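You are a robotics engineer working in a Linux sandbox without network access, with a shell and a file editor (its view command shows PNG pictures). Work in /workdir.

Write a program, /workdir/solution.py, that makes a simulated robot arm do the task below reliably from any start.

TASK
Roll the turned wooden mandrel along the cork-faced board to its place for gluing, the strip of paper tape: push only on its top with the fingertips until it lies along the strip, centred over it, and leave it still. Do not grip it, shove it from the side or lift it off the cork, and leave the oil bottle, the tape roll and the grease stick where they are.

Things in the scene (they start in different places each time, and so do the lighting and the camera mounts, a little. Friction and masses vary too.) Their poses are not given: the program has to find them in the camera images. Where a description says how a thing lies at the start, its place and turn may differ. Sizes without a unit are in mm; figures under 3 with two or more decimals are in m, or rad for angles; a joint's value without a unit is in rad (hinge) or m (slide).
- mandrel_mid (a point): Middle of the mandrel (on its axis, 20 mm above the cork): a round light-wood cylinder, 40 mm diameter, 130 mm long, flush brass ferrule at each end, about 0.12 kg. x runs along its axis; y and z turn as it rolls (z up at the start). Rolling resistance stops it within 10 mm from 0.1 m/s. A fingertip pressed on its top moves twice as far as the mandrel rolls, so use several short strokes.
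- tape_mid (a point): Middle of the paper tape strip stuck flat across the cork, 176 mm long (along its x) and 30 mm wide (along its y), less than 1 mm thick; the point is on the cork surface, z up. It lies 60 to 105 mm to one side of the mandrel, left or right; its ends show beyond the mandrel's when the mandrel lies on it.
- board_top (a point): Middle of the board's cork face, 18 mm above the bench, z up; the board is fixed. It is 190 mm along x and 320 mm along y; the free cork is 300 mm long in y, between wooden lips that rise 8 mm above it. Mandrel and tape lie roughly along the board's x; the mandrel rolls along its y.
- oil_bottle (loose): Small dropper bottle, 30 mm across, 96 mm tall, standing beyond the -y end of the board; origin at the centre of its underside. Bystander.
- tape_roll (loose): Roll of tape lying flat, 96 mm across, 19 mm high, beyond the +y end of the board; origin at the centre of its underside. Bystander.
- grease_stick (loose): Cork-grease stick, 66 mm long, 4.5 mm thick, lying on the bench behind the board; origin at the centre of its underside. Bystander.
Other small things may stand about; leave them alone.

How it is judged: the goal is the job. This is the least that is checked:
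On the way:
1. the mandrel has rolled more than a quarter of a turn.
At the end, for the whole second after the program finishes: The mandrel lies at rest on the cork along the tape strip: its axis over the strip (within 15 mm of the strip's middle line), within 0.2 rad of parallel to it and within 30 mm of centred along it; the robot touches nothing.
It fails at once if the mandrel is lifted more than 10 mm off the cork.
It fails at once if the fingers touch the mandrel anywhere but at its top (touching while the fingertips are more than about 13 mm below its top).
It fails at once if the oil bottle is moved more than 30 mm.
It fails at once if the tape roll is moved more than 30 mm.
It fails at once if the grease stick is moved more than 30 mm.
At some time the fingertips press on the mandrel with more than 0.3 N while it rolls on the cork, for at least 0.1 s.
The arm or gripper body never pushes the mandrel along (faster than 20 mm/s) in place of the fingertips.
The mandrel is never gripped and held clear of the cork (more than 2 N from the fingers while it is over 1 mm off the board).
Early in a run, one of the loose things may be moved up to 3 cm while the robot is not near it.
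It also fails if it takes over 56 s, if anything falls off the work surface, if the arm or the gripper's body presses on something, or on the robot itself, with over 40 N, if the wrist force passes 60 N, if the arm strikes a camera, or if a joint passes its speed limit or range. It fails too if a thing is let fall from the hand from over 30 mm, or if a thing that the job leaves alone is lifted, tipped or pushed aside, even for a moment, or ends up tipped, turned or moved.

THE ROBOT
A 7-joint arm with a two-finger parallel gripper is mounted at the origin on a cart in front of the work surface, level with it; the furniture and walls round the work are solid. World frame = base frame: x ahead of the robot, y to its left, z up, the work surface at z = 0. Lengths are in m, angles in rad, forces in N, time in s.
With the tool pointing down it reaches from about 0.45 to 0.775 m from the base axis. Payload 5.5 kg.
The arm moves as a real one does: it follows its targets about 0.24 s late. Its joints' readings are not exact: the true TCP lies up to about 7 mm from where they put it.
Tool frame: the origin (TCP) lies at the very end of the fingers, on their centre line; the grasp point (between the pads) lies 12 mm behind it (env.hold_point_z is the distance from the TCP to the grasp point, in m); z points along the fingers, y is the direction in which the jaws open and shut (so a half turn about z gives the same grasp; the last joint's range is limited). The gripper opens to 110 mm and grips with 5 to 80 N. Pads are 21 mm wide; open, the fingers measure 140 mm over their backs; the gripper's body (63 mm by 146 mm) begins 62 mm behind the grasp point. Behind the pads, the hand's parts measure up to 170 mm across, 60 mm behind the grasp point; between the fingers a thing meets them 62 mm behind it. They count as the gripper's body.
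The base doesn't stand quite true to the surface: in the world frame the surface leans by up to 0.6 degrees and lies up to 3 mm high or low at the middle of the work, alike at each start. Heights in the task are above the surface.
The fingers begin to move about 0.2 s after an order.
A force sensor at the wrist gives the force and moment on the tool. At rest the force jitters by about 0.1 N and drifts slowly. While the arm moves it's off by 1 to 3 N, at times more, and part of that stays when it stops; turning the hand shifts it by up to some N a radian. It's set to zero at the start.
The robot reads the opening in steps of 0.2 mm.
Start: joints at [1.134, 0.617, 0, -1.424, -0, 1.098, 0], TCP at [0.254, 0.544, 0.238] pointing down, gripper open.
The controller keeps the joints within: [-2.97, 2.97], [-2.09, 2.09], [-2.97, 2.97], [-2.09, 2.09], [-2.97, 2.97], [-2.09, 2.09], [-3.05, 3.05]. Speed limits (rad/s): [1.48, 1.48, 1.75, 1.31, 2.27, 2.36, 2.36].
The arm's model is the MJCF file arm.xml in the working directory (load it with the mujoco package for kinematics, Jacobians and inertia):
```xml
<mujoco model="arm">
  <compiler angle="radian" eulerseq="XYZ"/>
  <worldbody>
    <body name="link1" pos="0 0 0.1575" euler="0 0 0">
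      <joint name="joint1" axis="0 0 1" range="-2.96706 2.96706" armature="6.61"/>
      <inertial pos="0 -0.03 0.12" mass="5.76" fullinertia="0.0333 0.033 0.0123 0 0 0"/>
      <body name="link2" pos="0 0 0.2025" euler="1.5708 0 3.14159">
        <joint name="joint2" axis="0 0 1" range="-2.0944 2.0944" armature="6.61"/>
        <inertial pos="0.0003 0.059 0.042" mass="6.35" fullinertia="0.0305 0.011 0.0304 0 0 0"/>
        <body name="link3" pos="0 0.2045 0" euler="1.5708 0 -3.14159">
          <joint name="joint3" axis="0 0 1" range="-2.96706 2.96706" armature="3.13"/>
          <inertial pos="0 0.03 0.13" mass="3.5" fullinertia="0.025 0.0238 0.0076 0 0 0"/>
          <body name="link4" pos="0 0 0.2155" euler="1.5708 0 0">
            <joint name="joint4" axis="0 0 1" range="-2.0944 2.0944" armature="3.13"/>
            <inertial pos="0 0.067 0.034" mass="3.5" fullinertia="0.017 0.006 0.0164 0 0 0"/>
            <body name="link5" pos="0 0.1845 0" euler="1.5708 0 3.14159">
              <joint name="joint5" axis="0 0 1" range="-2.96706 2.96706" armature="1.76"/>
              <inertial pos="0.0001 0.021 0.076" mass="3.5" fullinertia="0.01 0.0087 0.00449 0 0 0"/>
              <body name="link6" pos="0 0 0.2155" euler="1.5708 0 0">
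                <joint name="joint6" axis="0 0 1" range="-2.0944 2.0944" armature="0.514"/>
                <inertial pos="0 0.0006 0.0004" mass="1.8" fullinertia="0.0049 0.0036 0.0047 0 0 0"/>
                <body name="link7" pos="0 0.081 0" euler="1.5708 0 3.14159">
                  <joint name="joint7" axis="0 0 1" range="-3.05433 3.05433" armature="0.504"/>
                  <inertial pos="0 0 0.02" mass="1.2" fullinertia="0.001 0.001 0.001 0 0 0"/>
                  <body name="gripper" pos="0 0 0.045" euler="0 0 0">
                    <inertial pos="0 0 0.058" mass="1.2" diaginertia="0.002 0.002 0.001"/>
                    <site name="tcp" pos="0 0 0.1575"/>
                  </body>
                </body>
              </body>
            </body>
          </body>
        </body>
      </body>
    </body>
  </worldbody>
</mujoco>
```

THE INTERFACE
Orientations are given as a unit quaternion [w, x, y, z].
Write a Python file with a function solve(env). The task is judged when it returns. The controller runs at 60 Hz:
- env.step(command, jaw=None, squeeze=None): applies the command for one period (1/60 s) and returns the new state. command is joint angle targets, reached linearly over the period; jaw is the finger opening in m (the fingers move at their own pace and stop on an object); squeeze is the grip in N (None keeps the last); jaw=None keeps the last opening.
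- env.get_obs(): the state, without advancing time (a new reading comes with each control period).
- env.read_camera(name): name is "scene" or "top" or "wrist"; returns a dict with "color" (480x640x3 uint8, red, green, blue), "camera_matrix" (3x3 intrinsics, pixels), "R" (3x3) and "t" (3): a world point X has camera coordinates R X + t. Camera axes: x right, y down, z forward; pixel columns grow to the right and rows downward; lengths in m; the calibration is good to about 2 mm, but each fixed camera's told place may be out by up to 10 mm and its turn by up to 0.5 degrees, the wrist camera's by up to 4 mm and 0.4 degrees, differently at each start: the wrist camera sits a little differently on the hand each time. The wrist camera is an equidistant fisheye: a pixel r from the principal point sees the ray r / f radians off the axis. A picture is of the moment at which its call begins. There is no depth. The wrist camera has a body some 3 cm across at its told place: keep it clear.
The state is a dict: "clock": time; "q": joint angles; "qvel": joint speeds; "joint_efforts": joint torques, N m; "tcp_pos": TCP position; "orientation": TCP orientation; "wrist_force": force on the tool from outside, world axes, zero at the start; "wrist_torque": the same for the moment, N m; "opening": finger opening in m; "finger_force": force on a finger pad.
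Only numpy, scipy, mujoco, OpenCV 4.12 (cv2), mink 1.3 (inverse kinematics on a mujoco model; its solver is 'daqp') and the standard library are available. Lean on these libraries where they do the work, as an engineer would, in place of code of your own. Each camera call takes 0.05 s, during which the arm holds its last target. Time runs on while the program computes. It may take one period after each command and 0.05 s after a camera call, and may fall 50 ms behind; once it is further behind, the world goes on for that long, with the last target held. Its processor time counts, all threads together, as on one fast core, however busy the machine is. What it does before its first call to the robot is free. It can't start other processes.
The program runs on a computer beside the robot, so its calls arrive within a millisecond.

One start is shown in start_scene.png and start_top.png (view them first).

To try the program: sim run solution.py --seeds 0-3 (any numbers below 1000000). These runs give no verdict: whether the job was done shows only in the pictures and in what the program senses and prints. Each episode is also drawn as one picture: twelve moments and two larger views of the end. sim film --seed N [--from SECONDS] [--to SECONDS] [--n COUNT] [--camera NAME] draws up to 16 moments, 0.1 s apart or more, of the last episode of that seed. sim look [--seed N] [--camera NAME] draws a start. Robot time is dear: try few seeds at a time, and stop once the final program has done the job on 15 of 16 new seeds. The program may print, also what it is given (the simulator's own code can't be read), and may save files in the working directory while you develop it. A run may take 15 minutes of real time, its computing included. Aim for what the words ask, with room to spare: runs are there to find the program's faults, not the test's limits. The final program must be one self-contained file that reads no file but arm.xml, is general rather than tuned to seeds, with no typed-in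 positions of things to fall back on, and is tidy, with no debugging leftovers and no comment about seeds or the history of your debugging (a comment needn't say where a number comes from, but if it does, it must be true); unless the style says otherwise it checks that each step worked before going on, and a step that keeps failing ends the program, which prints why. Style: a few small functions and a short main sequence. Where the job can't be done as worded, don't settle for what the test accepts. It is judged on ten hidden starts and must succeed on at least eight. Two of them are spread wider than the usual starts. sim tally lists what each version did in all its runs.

View /workdir/start_scene.png

View /workdir/start_top.png

```bash
cd /workdir; ls -la; sim --help; sim run --help; sim look --help; nproc
```

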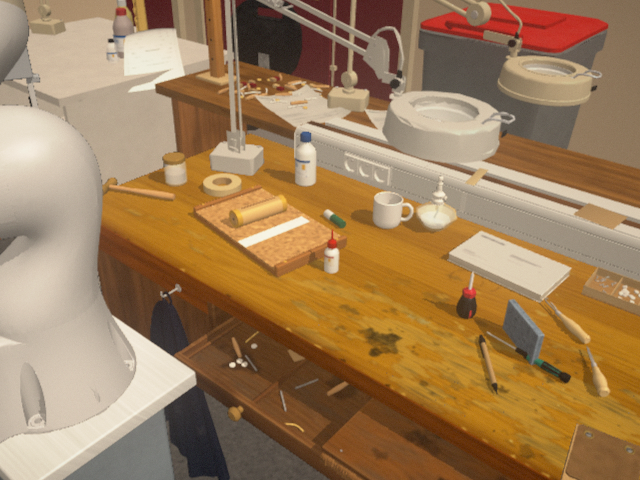

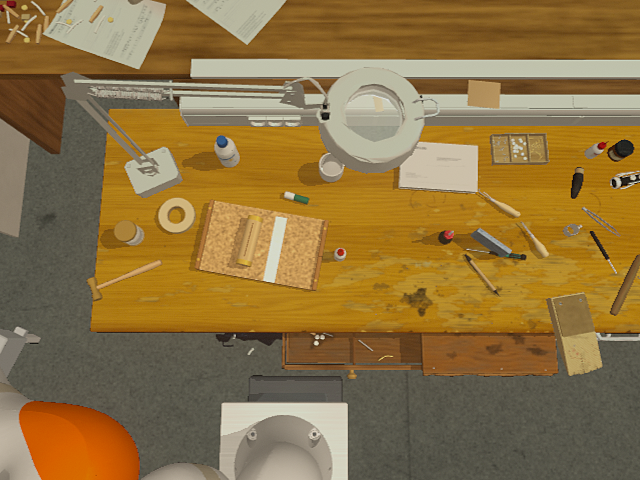

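```text
total 952
drwxr-xr-x  3 agent agent   4096 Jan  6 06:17 .
drwxr-xr-x 23 root  root    4096 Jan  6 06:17 ..
-rw-r--r--  1 agent agent   2241 Jan  1  1970 arm.xml
drwxr-xr-x  2 agent agent   4096 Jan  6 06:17 pics
-rw-r--r--  1 agent agent 497714 Jan  1  1970 start_scene.png
-rw-r--r--  1 agent agent 458453 Jan  1  1970 start_top.png
usage: sim [-h] {run,look,film,tally} ...

positional arguments:
  {run,look,film,tally}

options:
  -h, --help            show this help message and exit
usage: sim run [-h] [--seeds SEEDS] [--film] program

positional arguments:
  program

options:
  -h, --help     show this help message and exit
  --seeds SEEDS
  --film
usage: sim look [-h] [--seed SEED] [--camera CAMERA]

options:
  -h, --help       show this help message and exit
  --seed SEED
  --camera CAMERA
4
```

```bash
cd /workdir; sim film --help; for s in 1 2 3 4 5 6 7 8; do sim look --seed $s --camera top; done; sim look --seed 1 --camera wrist; ls pics; which python python3; python3 -c "import cv2,mink;print(cv2.__version__)"
```

```text
usage: sim film [-h] [--seed SEED] [--from START] [--to STOP] [--n N]
                [--camera CAMERA]

options:
  -h, --help       show this help message and exit
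  --seed SEED
  --from START
  --to STOP
  --n N
  --camera CAMERA
picture: /workdir/pics/look_1.png
picture: /workdir/pics/look_2.png
picture: /workdir/pics/look_3.png
picture: /workdir/pics/look_4.png
picture: /workdir/pics/look_5.png
picture: /workdir/pics/look_6.png
picture: /workdir/pics/look_7.png
picture: /workdir/pics/look_8.png
picture: /workdir/pics/look_9.png
look_1.png
look_2.png
look_3.png
look_4.png
look_5.png
look_6.png
look_7.png
look_8.png
look_9.png
/bin/python
/bin/python3
4.12.0
```

```bash
cd /workdir; python3 -c "
import cv2,numpy as np
im=[cv2.imread(f'pics/look_{i}.png') for i in range(1,10)]
print([i.shape for i in im])
im=[cv2.resize(i,(640,480)) for i in im]
cv2.imwrite('m.png',np.vstack([np.hstack(im[i*3:i*3+3]) for i in range(3)]))"
```

View /workdir/m.png

```text
[(480, 640, 3), (480, 640, 3), (480, 640, 3), (480, 640, 3), (480, 640, 3), (480, 640, 3), (480, 640, 3), (480, 640, 3), (480, 640, 3)]
```

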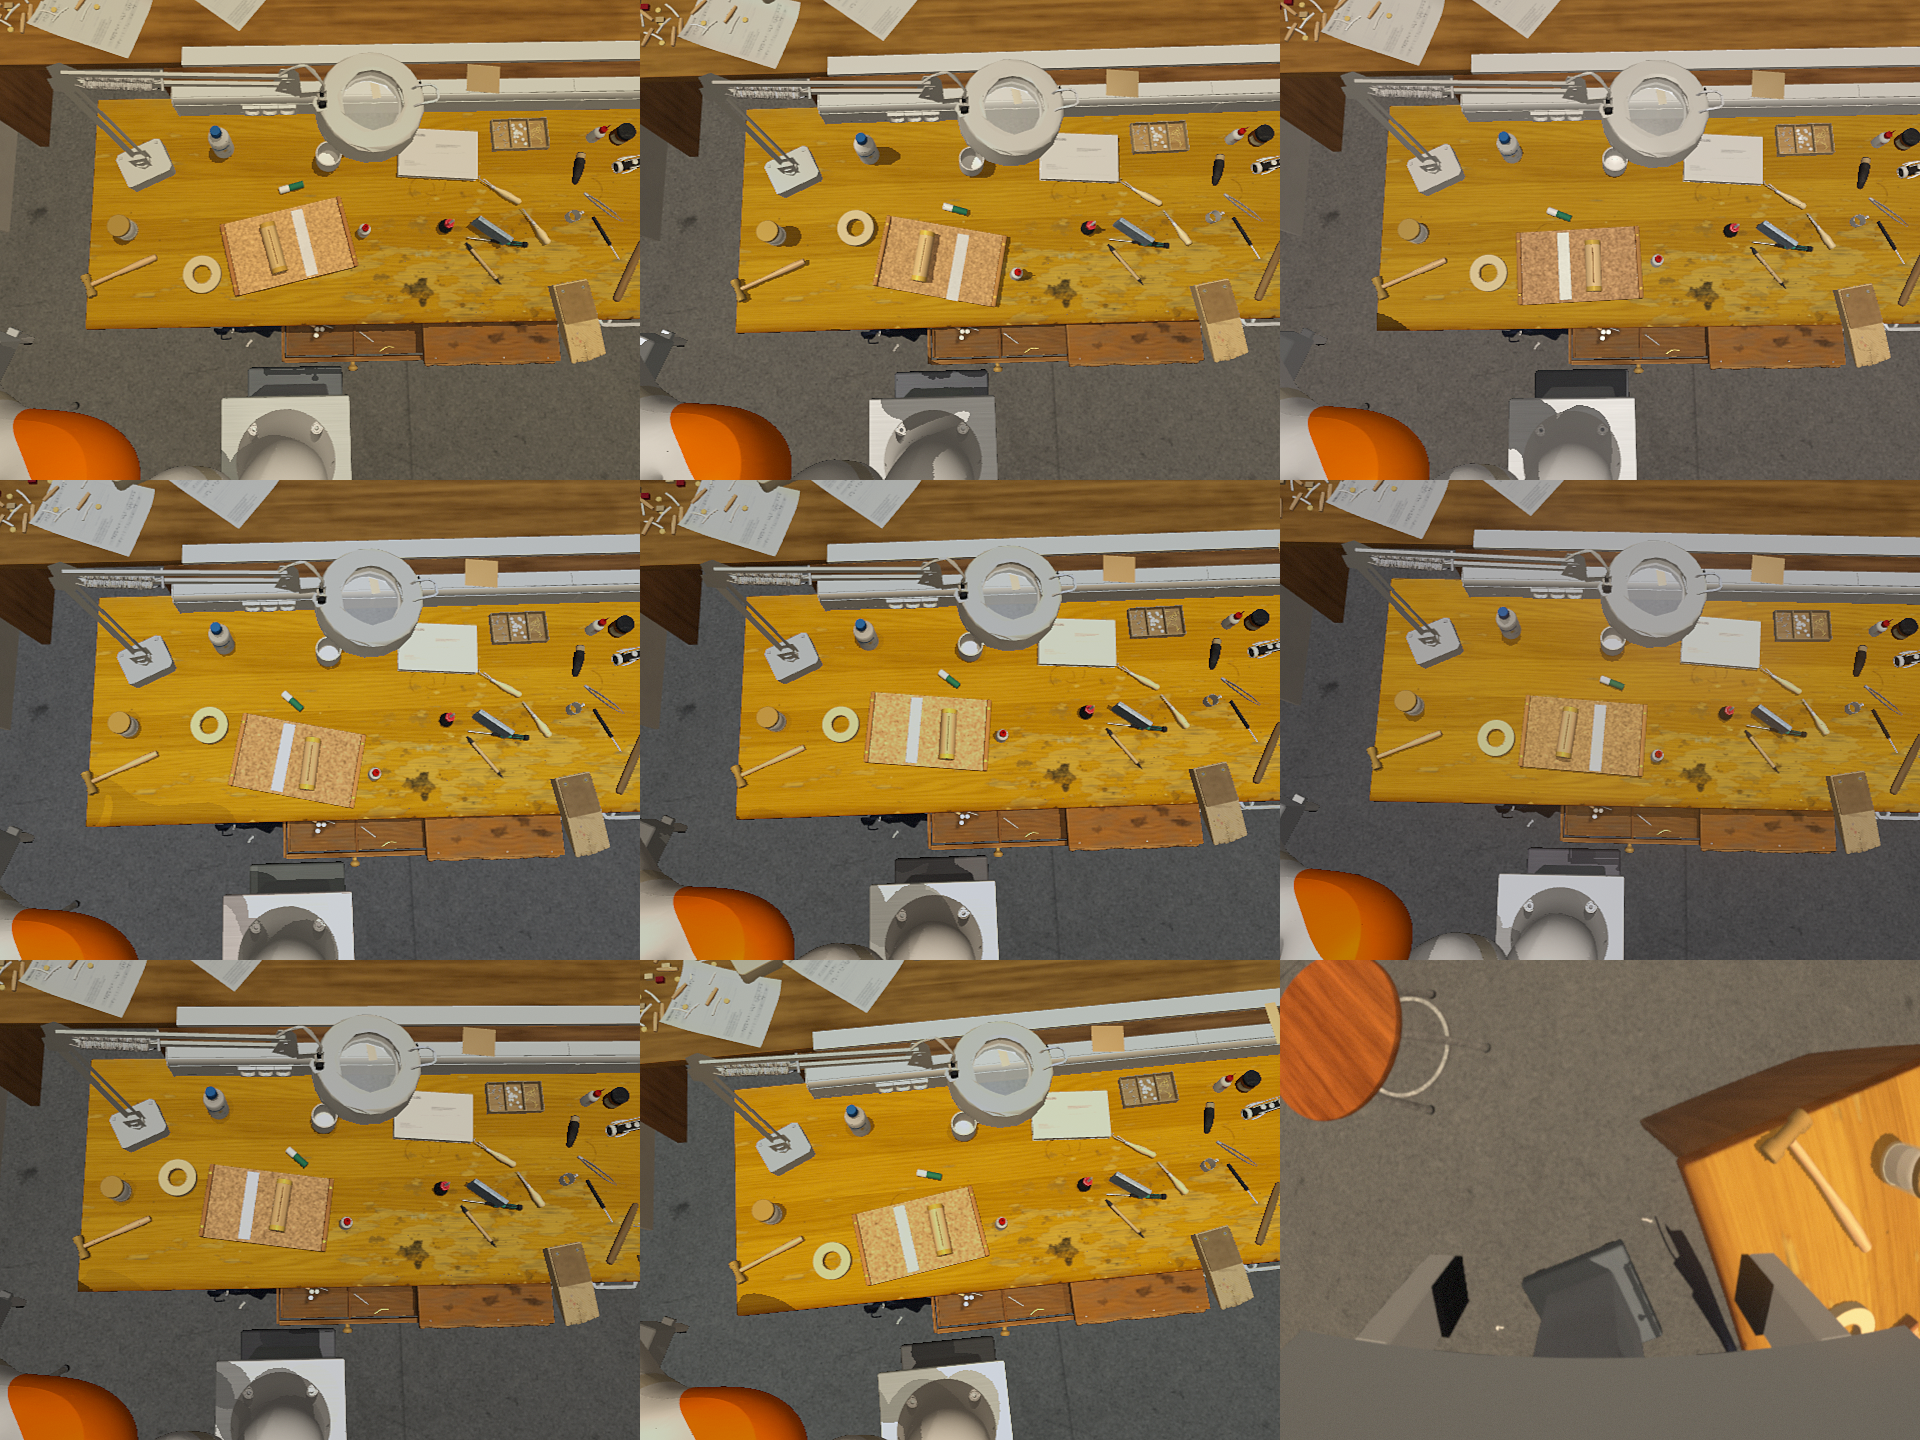

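```bash
cd /workdir; mkdir -p d; cat > grab.py <<'E'
import numpy as np,pickle,time
def solve(env):
    o=env.get_obs()
    d={n:env.read_camera(n) for n in("scene","top","wrist")}
    d['obs']=o
    pickle.dump(d,open(f'd/g_{time.time_ns()}.pkl','wb'))
    np.set_printoptions(precision=4,suppress=True)
    print(o)
    for n in("scene","top","wrist"):
        c=d[n];print(n,c['camera_matrix'].ravel(),-c['R'].T@c['t'],c['R'].ravel())
E
sim run grab.py --seeds 0-7 | cut -c1-400 | head -70; ls d
```

```text
seed 0: ran (1.45 s)
  peaks (forces smoothed over 0.04 s; joint_speed as a share of its limit): {'wrist_N': 0.02, 'joint_speed': 0.0}
  printed:
    {'clock': 0.0, 'q': array([ 1.134 ,  0.6173,  0.    , -1.4244, -0.    ,  1.0983,  0.    ]), 'qvel': array([-0.0009, -0.0004, -0.0005,  0.    ,  0.0002,  0.0014,  0.0002]), 'joint_efforts': array([  0.3495, -60.2343,  -0.2878,  24.8004,  -0.6332,  -0.0026,
             0.0264]), 'tcp_pos': array([0.2538, 0.5437, 0.2375]), 'orientation': array([ 0.0007, -0.5371,  0.8435,  0.0005]), 'wrist_force': array([0., 0., 0.]), 'wrist_torque': array([-0.002 , -0.0013, -0.0031]), 'finger_force': 0.0, 'opening': 0.11056400000000001}
    scene [625.1681   0.     316.8202   0.     625.1681 238.0295   0.       0.
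       1.    ] [-0.3286 -0.7869  0.7025] [ 0.6101 -0.7919 -0.0248 -0.4094 -0.2883 -0.8656  0.6784  0.5383 -0.5001]
    top [517.9895   0.     316.1124   0.     517.9895 237.3767   0.       0.
       1.    ] [ 0.3179 -0.0509  1.3479] [-0.0003 -1.      0.0076 -0.9809 -0.0012 -0.1943  0.1943 -0.0075 -0.9809]
    wrist [396.0143   0.     315.7043   0.     396.0143 239.3086   0.       0.
       1.    ] [0.2805 0.6104 0.3742] [ 0.9062 -0.4229  0.0007 -0.4065 -0.8704  0.2777 -0.1169 -0.252  -0.9607]
seed 1: ran (1.45 s)
  peaks (forces smoothed over 0.04 s; joint_speed as a share of its limit): {'wrist_N': 0.02, 'joint_speed': 0.0}
  printed:
    {'clock': 0.0, 'q': array([ 1.134 ,  0.6173,  0.    , -1.4244,  0.    ,  1.0983, -0.    ]), 'qvel': array([-0.0008, -0.0001,  0.0009,  0.0006,  0.0002,  0.0009,  0.0004]), 'joint_efforts': array([  0.3534, -60.2057,  -0.274 ,  24.8345,  -0.6077,   0.0084,
             0.026 ]), 'tcp_pos': array([0.2538, 0.5437, 0.2375]), 'orientation': array([ 0.0007, -0.5371,  0.8435,  0.0004]), 'wrist_force': array([0., 0., 0.]), 'wrist_torque': array([ 0.003 , -0.0069,  0.002 ]), 'finger_force': 0.0, 'opening': 0.11056400000000001}
    scene [625.1681   0.     316.8202   0.     625.1681 238.0295   0.       0.
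       1.    ] [-0.3107 -0.7673  0.7013] [ 0.62   -0.7846  0.0024 -0.3876 -0.309  -0.8685  0.6822  0.5375 -0.4957]
    top [517.9895   0.     316.1124   0.     517.9895 237.3767   0.       0.
       1.    ] [ 0.3128 -0.0601  1.3403] [-0.0189 -0.9998  0.0063 -0.9852  0.0176 -0.1707  0.1705 -0.0095 -0.9853]
    wrist [396.0143   0.     315.7043   0.     396.0143 239.3086   0.       0.
       1.    ] [0.2805 0.6104 0.3742] [ 0.9062 -0.4229  0.0007 -0.4065 -0.8704  0.2777 -0.1169 -0.252  -0.9607]
seed 2: ran (1.45 s)
  peaks (forces smoothed over 0.04 s; joint_speed as a share of its limit): {'wrist_N': 0.02, 'joint_speed': 0.0}
  printed:
    {'clock': 0.0, 'q': array([ 1.134 ,  0.6173,  0.    , -1.4244, -0.    ,  1.0983,  0.    ]), 'qvel': array([ 0.0003,  0.0002,  0.0005, -0.0005,  0.0002,  0.0005,  0.0002]), 'joint_efforts': array([  0.349 , -60.232 ,  -0.3168,  24.8001,  -0.6253,  -0.0006,
            -0.0045]), 'tcp_pos': array([0.2538, 0.5437, 0.2375]), 'orientation': array([ 0.0007, -0.5371,  0.8435,  0.0004]), 'wrist_force': array([0., 0., 0.]), 'wrist_torque': array([ 0.0008,  0.004 , -0.0022]), 'finger_force': 0.0, 'opening': 0.11056400000000001}
    scene [625.1681   0.     316.8202   0.     625.1681 238.0295   0.       0.
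       1.    ] [-0.3346 -0.7839  0.7071] [ 0.6219 -0.783   0.0072 -0.3891 -0.317  -0.8649  0.6796  0.5351 -0.5019]
    top [517.9895   0.     316.1124   0.     517.9895 237.3767   0.       0.
       1.    ] [ 0.3024 -0.0693  1.3736] [-0.0296 -0.9996 -0.0039 -0.981   0.0298 -0.1915  0.1915 -0.0018 -0.9815]
    wrist [396.0143   0.     315.7043   0.     396.0143 239.3086   0.       0.
       1.    ] [0.2805 0.6104 0.3742] [ 0.9062 -0.4229  0.0007 -0.4065 -0.8704  0.2777 -0.1169 -0.252  -0.9607]
seed 3: ran (1.45 s)
  peaks (forces smoothed over 0.04 s; joint_speed as a share of its limit): {'wrist_N': 0.02, 'joint_speed': 0.0}
  printed:
    {'clock': 0.0, 'q': array([ 1.134 ,  0.6173, -0.    , -1.4244,  0.    ,  1.0983,  0.    ]), 'qvel': array([-0.0001,  0.0003, -0.    , -0.0004, -0.0002, -0.0001,  0.0001]), 'joint_efforts': array([  0.378 , -60.2198,  -0.3019,  24.774 ,  -0.6261,   0.016 ,
             0.0319]), 'tcp_pos': array([0.2538, 0.5437, 0.2375]), 'orientation': array([ 0.0007, -0.5371,  0.8435,  0.0004]), 'wrist_force': array([0., 0., 0.]), 'wrist_torque': array([-0.002 , -0.0028, -0.0043]), 'finger_force': 0.0, 'opening': 0.11056400000000001}
    scene [625.1681   0.     316.8202   0.     625.1681 238.0295   0.       0.
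       1.    ] [-0.3237 -0.7713  0.7116] [ 0.6436 -0.7647  0.0321 -0.3638 -0.3425 -0.8662  0.6734  0.5459 -0.4986]
    top [517.9895   0.     316.1124   0.     517.9895 237.3767   0.       0.
       1.    ] [ 0.3172 -0.0695  1.3678] [-0.0122 -0.9999  0.0027 -0.9841  0.0115 -0.1774  0.1774 -0.0049 -0.9841]
    wrist [396.0143   0.     315.7043   0.     396.0143 239.3086   0.       0.
       1.    ] [0.2805 0.6104 0.3742] [ 0.9062 -0.4229  0.0007 -0.4065 -0.8704  0.2777 -0.1169 -0.252  -0.9607]
seed 4: ran (1.45 s)
  peaks (forces smoothed over 0.04 s; joint_speed as a share of its limit): {'wrist_N': 0.02, 'joint_speed': 0.0}
  printed:
    {'clock': 0.0, 'q': array([ 1.134 ,  0.6173,  0.    , -1.4244,  0.    ,  1.0983, -0.    ]), 'qvel': array([-0.0004, -0.0004, -0.0002,  0.0002,  0.0001,  0.0002,  0.0001]), 'joint_efforts': array([  0.3593, -60.2551,  -0.3123,  24.8054,  -0.6391,   0.037 ,
            -0.0115]), 'tcp_pos': array([0.2538, 0.5437, 0.2375]), 'orientation': array([ 0.0007, -0.5371,  0.8435,  0.0004]), 'wrist_force': array([0., 0., 0.]), 'wrist_torque': array([ 0.008 , -0.0057,  0.0085]), 'finger_force': 0.0, 'opening': 0.11056400000000001}
    scene [625.1681   0.     316.8202   0.     625.1681 238.0295   0.       0.
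       1.    ] [-0.3178 -0.7616  0.7265] [ 0.6183 -0.7859  0.01   -0.404  -0.3288 -0.8536  0.6742  0.5237 -0.5208]
    top [517.9895   0.     316.1124   0.     517.9895 237.3767   0.       0.
       1.    ] [ 0.3158 -0.0625  1.3352] [-0.0351 -0.9994  0.0078 -0.98    0.0329 -0.1964  0.196  -0.0145 -0.9805]
    wrist [396.0143   0.     315.7043   0.     396.0143 239.3086   0.       0.
       1.    ] [0.2805 0.6104 0.3742] [ 0.9062 -0.4229  0.0007 -0.4065 -0.8704  0.2777 -0.1169 -0.252  -0.9607]
seed 5: ran (1.45 s)
  peaks (forces smoothed over 0.04 s; joint_speed as a share of its limit): {'wrist_N': 0.02, 'joint_speed': 0.0}
  printed:
    {'clock': 0.0, 'q': array([ 1.134 ,  0.6173,  0.    , -1.4244,  0.    ,  1.0983, -0.    ]), 'qvel': array([-0.0005, -0.0007,  0.0003, -0.    ,  0.0001, -0.0006, -0.0004]), 'joint_efforts': array([  0.3712, -60.2621,  -0.2861,  24.7608,  -0.6443,  -0.0077,
             0.0381]), 'tcp_pos': array([0.2538, 0.5437, 0.2375]), 'orientation': array([ 0.0007, -0.5371,  0.8435,  0.0004]), 'wrist_force': array([0., 0., 0.]), 'wrist_torque': array([-0.0007,  0.0018,  0.0029]), 'finger_force': 0.0, 'opening': 0.11056400000000001}
    scene [625.1681   0.     316.8202   0.     625.1681 238.0295   0.       0.
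       1.    ] [-0.3198 -0.7567  0.702 ] [ 0.6095 -0.7928 -0.0043 -0.3866 -0.2925 -0.8747  0.6921  0.5348 -0.4847]
    top [517.9895   0.     316.1124   0.     517.9895 237.3767   0.       0.
       1.    ] [ 0.2914 -0.0629  1.3663] [-0.0408 -0.9992  0.002  -0.9785  0.0395 -0.2024  0.2022 -0.0102 -0.9793]
    wrist [396.0143   0.     315.7043   0.     396.0143 239.3086   0.       0.
       1.    ] [0.2805 0.6104 0.3742] [ 0.9062 -0.4229  0.0007 -0.4065 -0.8704  0.2777 -0.1169 -0.252  -0.9607]
seed 6: ran (1.45 s)
  peaks (forces smoothed over 0.04 s; joint_speed as a share of its limit): {'wrist_N': 0.02, 'joint_speed': 0.0}
  printed:
    {'clock': 0.0, 'q': array([ 1.134 ,  0.6173,  0.    , -1.4244, -0.    ,  1.0983, -0.    ]), 'qvel': array([-0.0001, -0.0005, -0.0001,  0.0002, -0.    ,  0.0002,  0.0001]), 'joint_efforts': array([  0.3835, -60.2072,  -0.2866,  24.8056,  -0.6569,   0.014 ,
g_1799216370236717487.pkl
g_1799216370288308614.pkl
g_1799216370414215326.pkl
g_1799216371992244962.pkl
g_1799216379748373600.pkl
g_1799216379921821549.pkl
g_1799216380568189531.pkl
g_1799216383080566121.pkl
```

```bash
cd /workdir; cat > rect.py <<'E'
import cv2,numpy as np,pickle,glob
out=[]
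for f in sorted(glob.glob('d/g_*')):
    c=pickle.load(open(f,'rb'))['top']
    X,Y=np.meshgrid(np.arange(.85,.40,-.001),np.arange(.35,-.25,-.001),indexing='ij')
    P=np.stack([X,Y,0*X+.018],-1)@c['R'].T+c['t']
    uv=(P/P[...,2:])@c['camera_matrix'].T
    out.append(cv2.remap(c['color'],uv[...,0].astype('f'),uv[...,1].astype('f'),cv2.INTER_CUBIC)[...,::-1])
out.append(out[0]*0)
cv2.imwrite('m.png',np.vstack([np.hstack(out[i*3:i*3+3]) for i in range(3)]))
E
python rect.py
```

View /workdir/m.png

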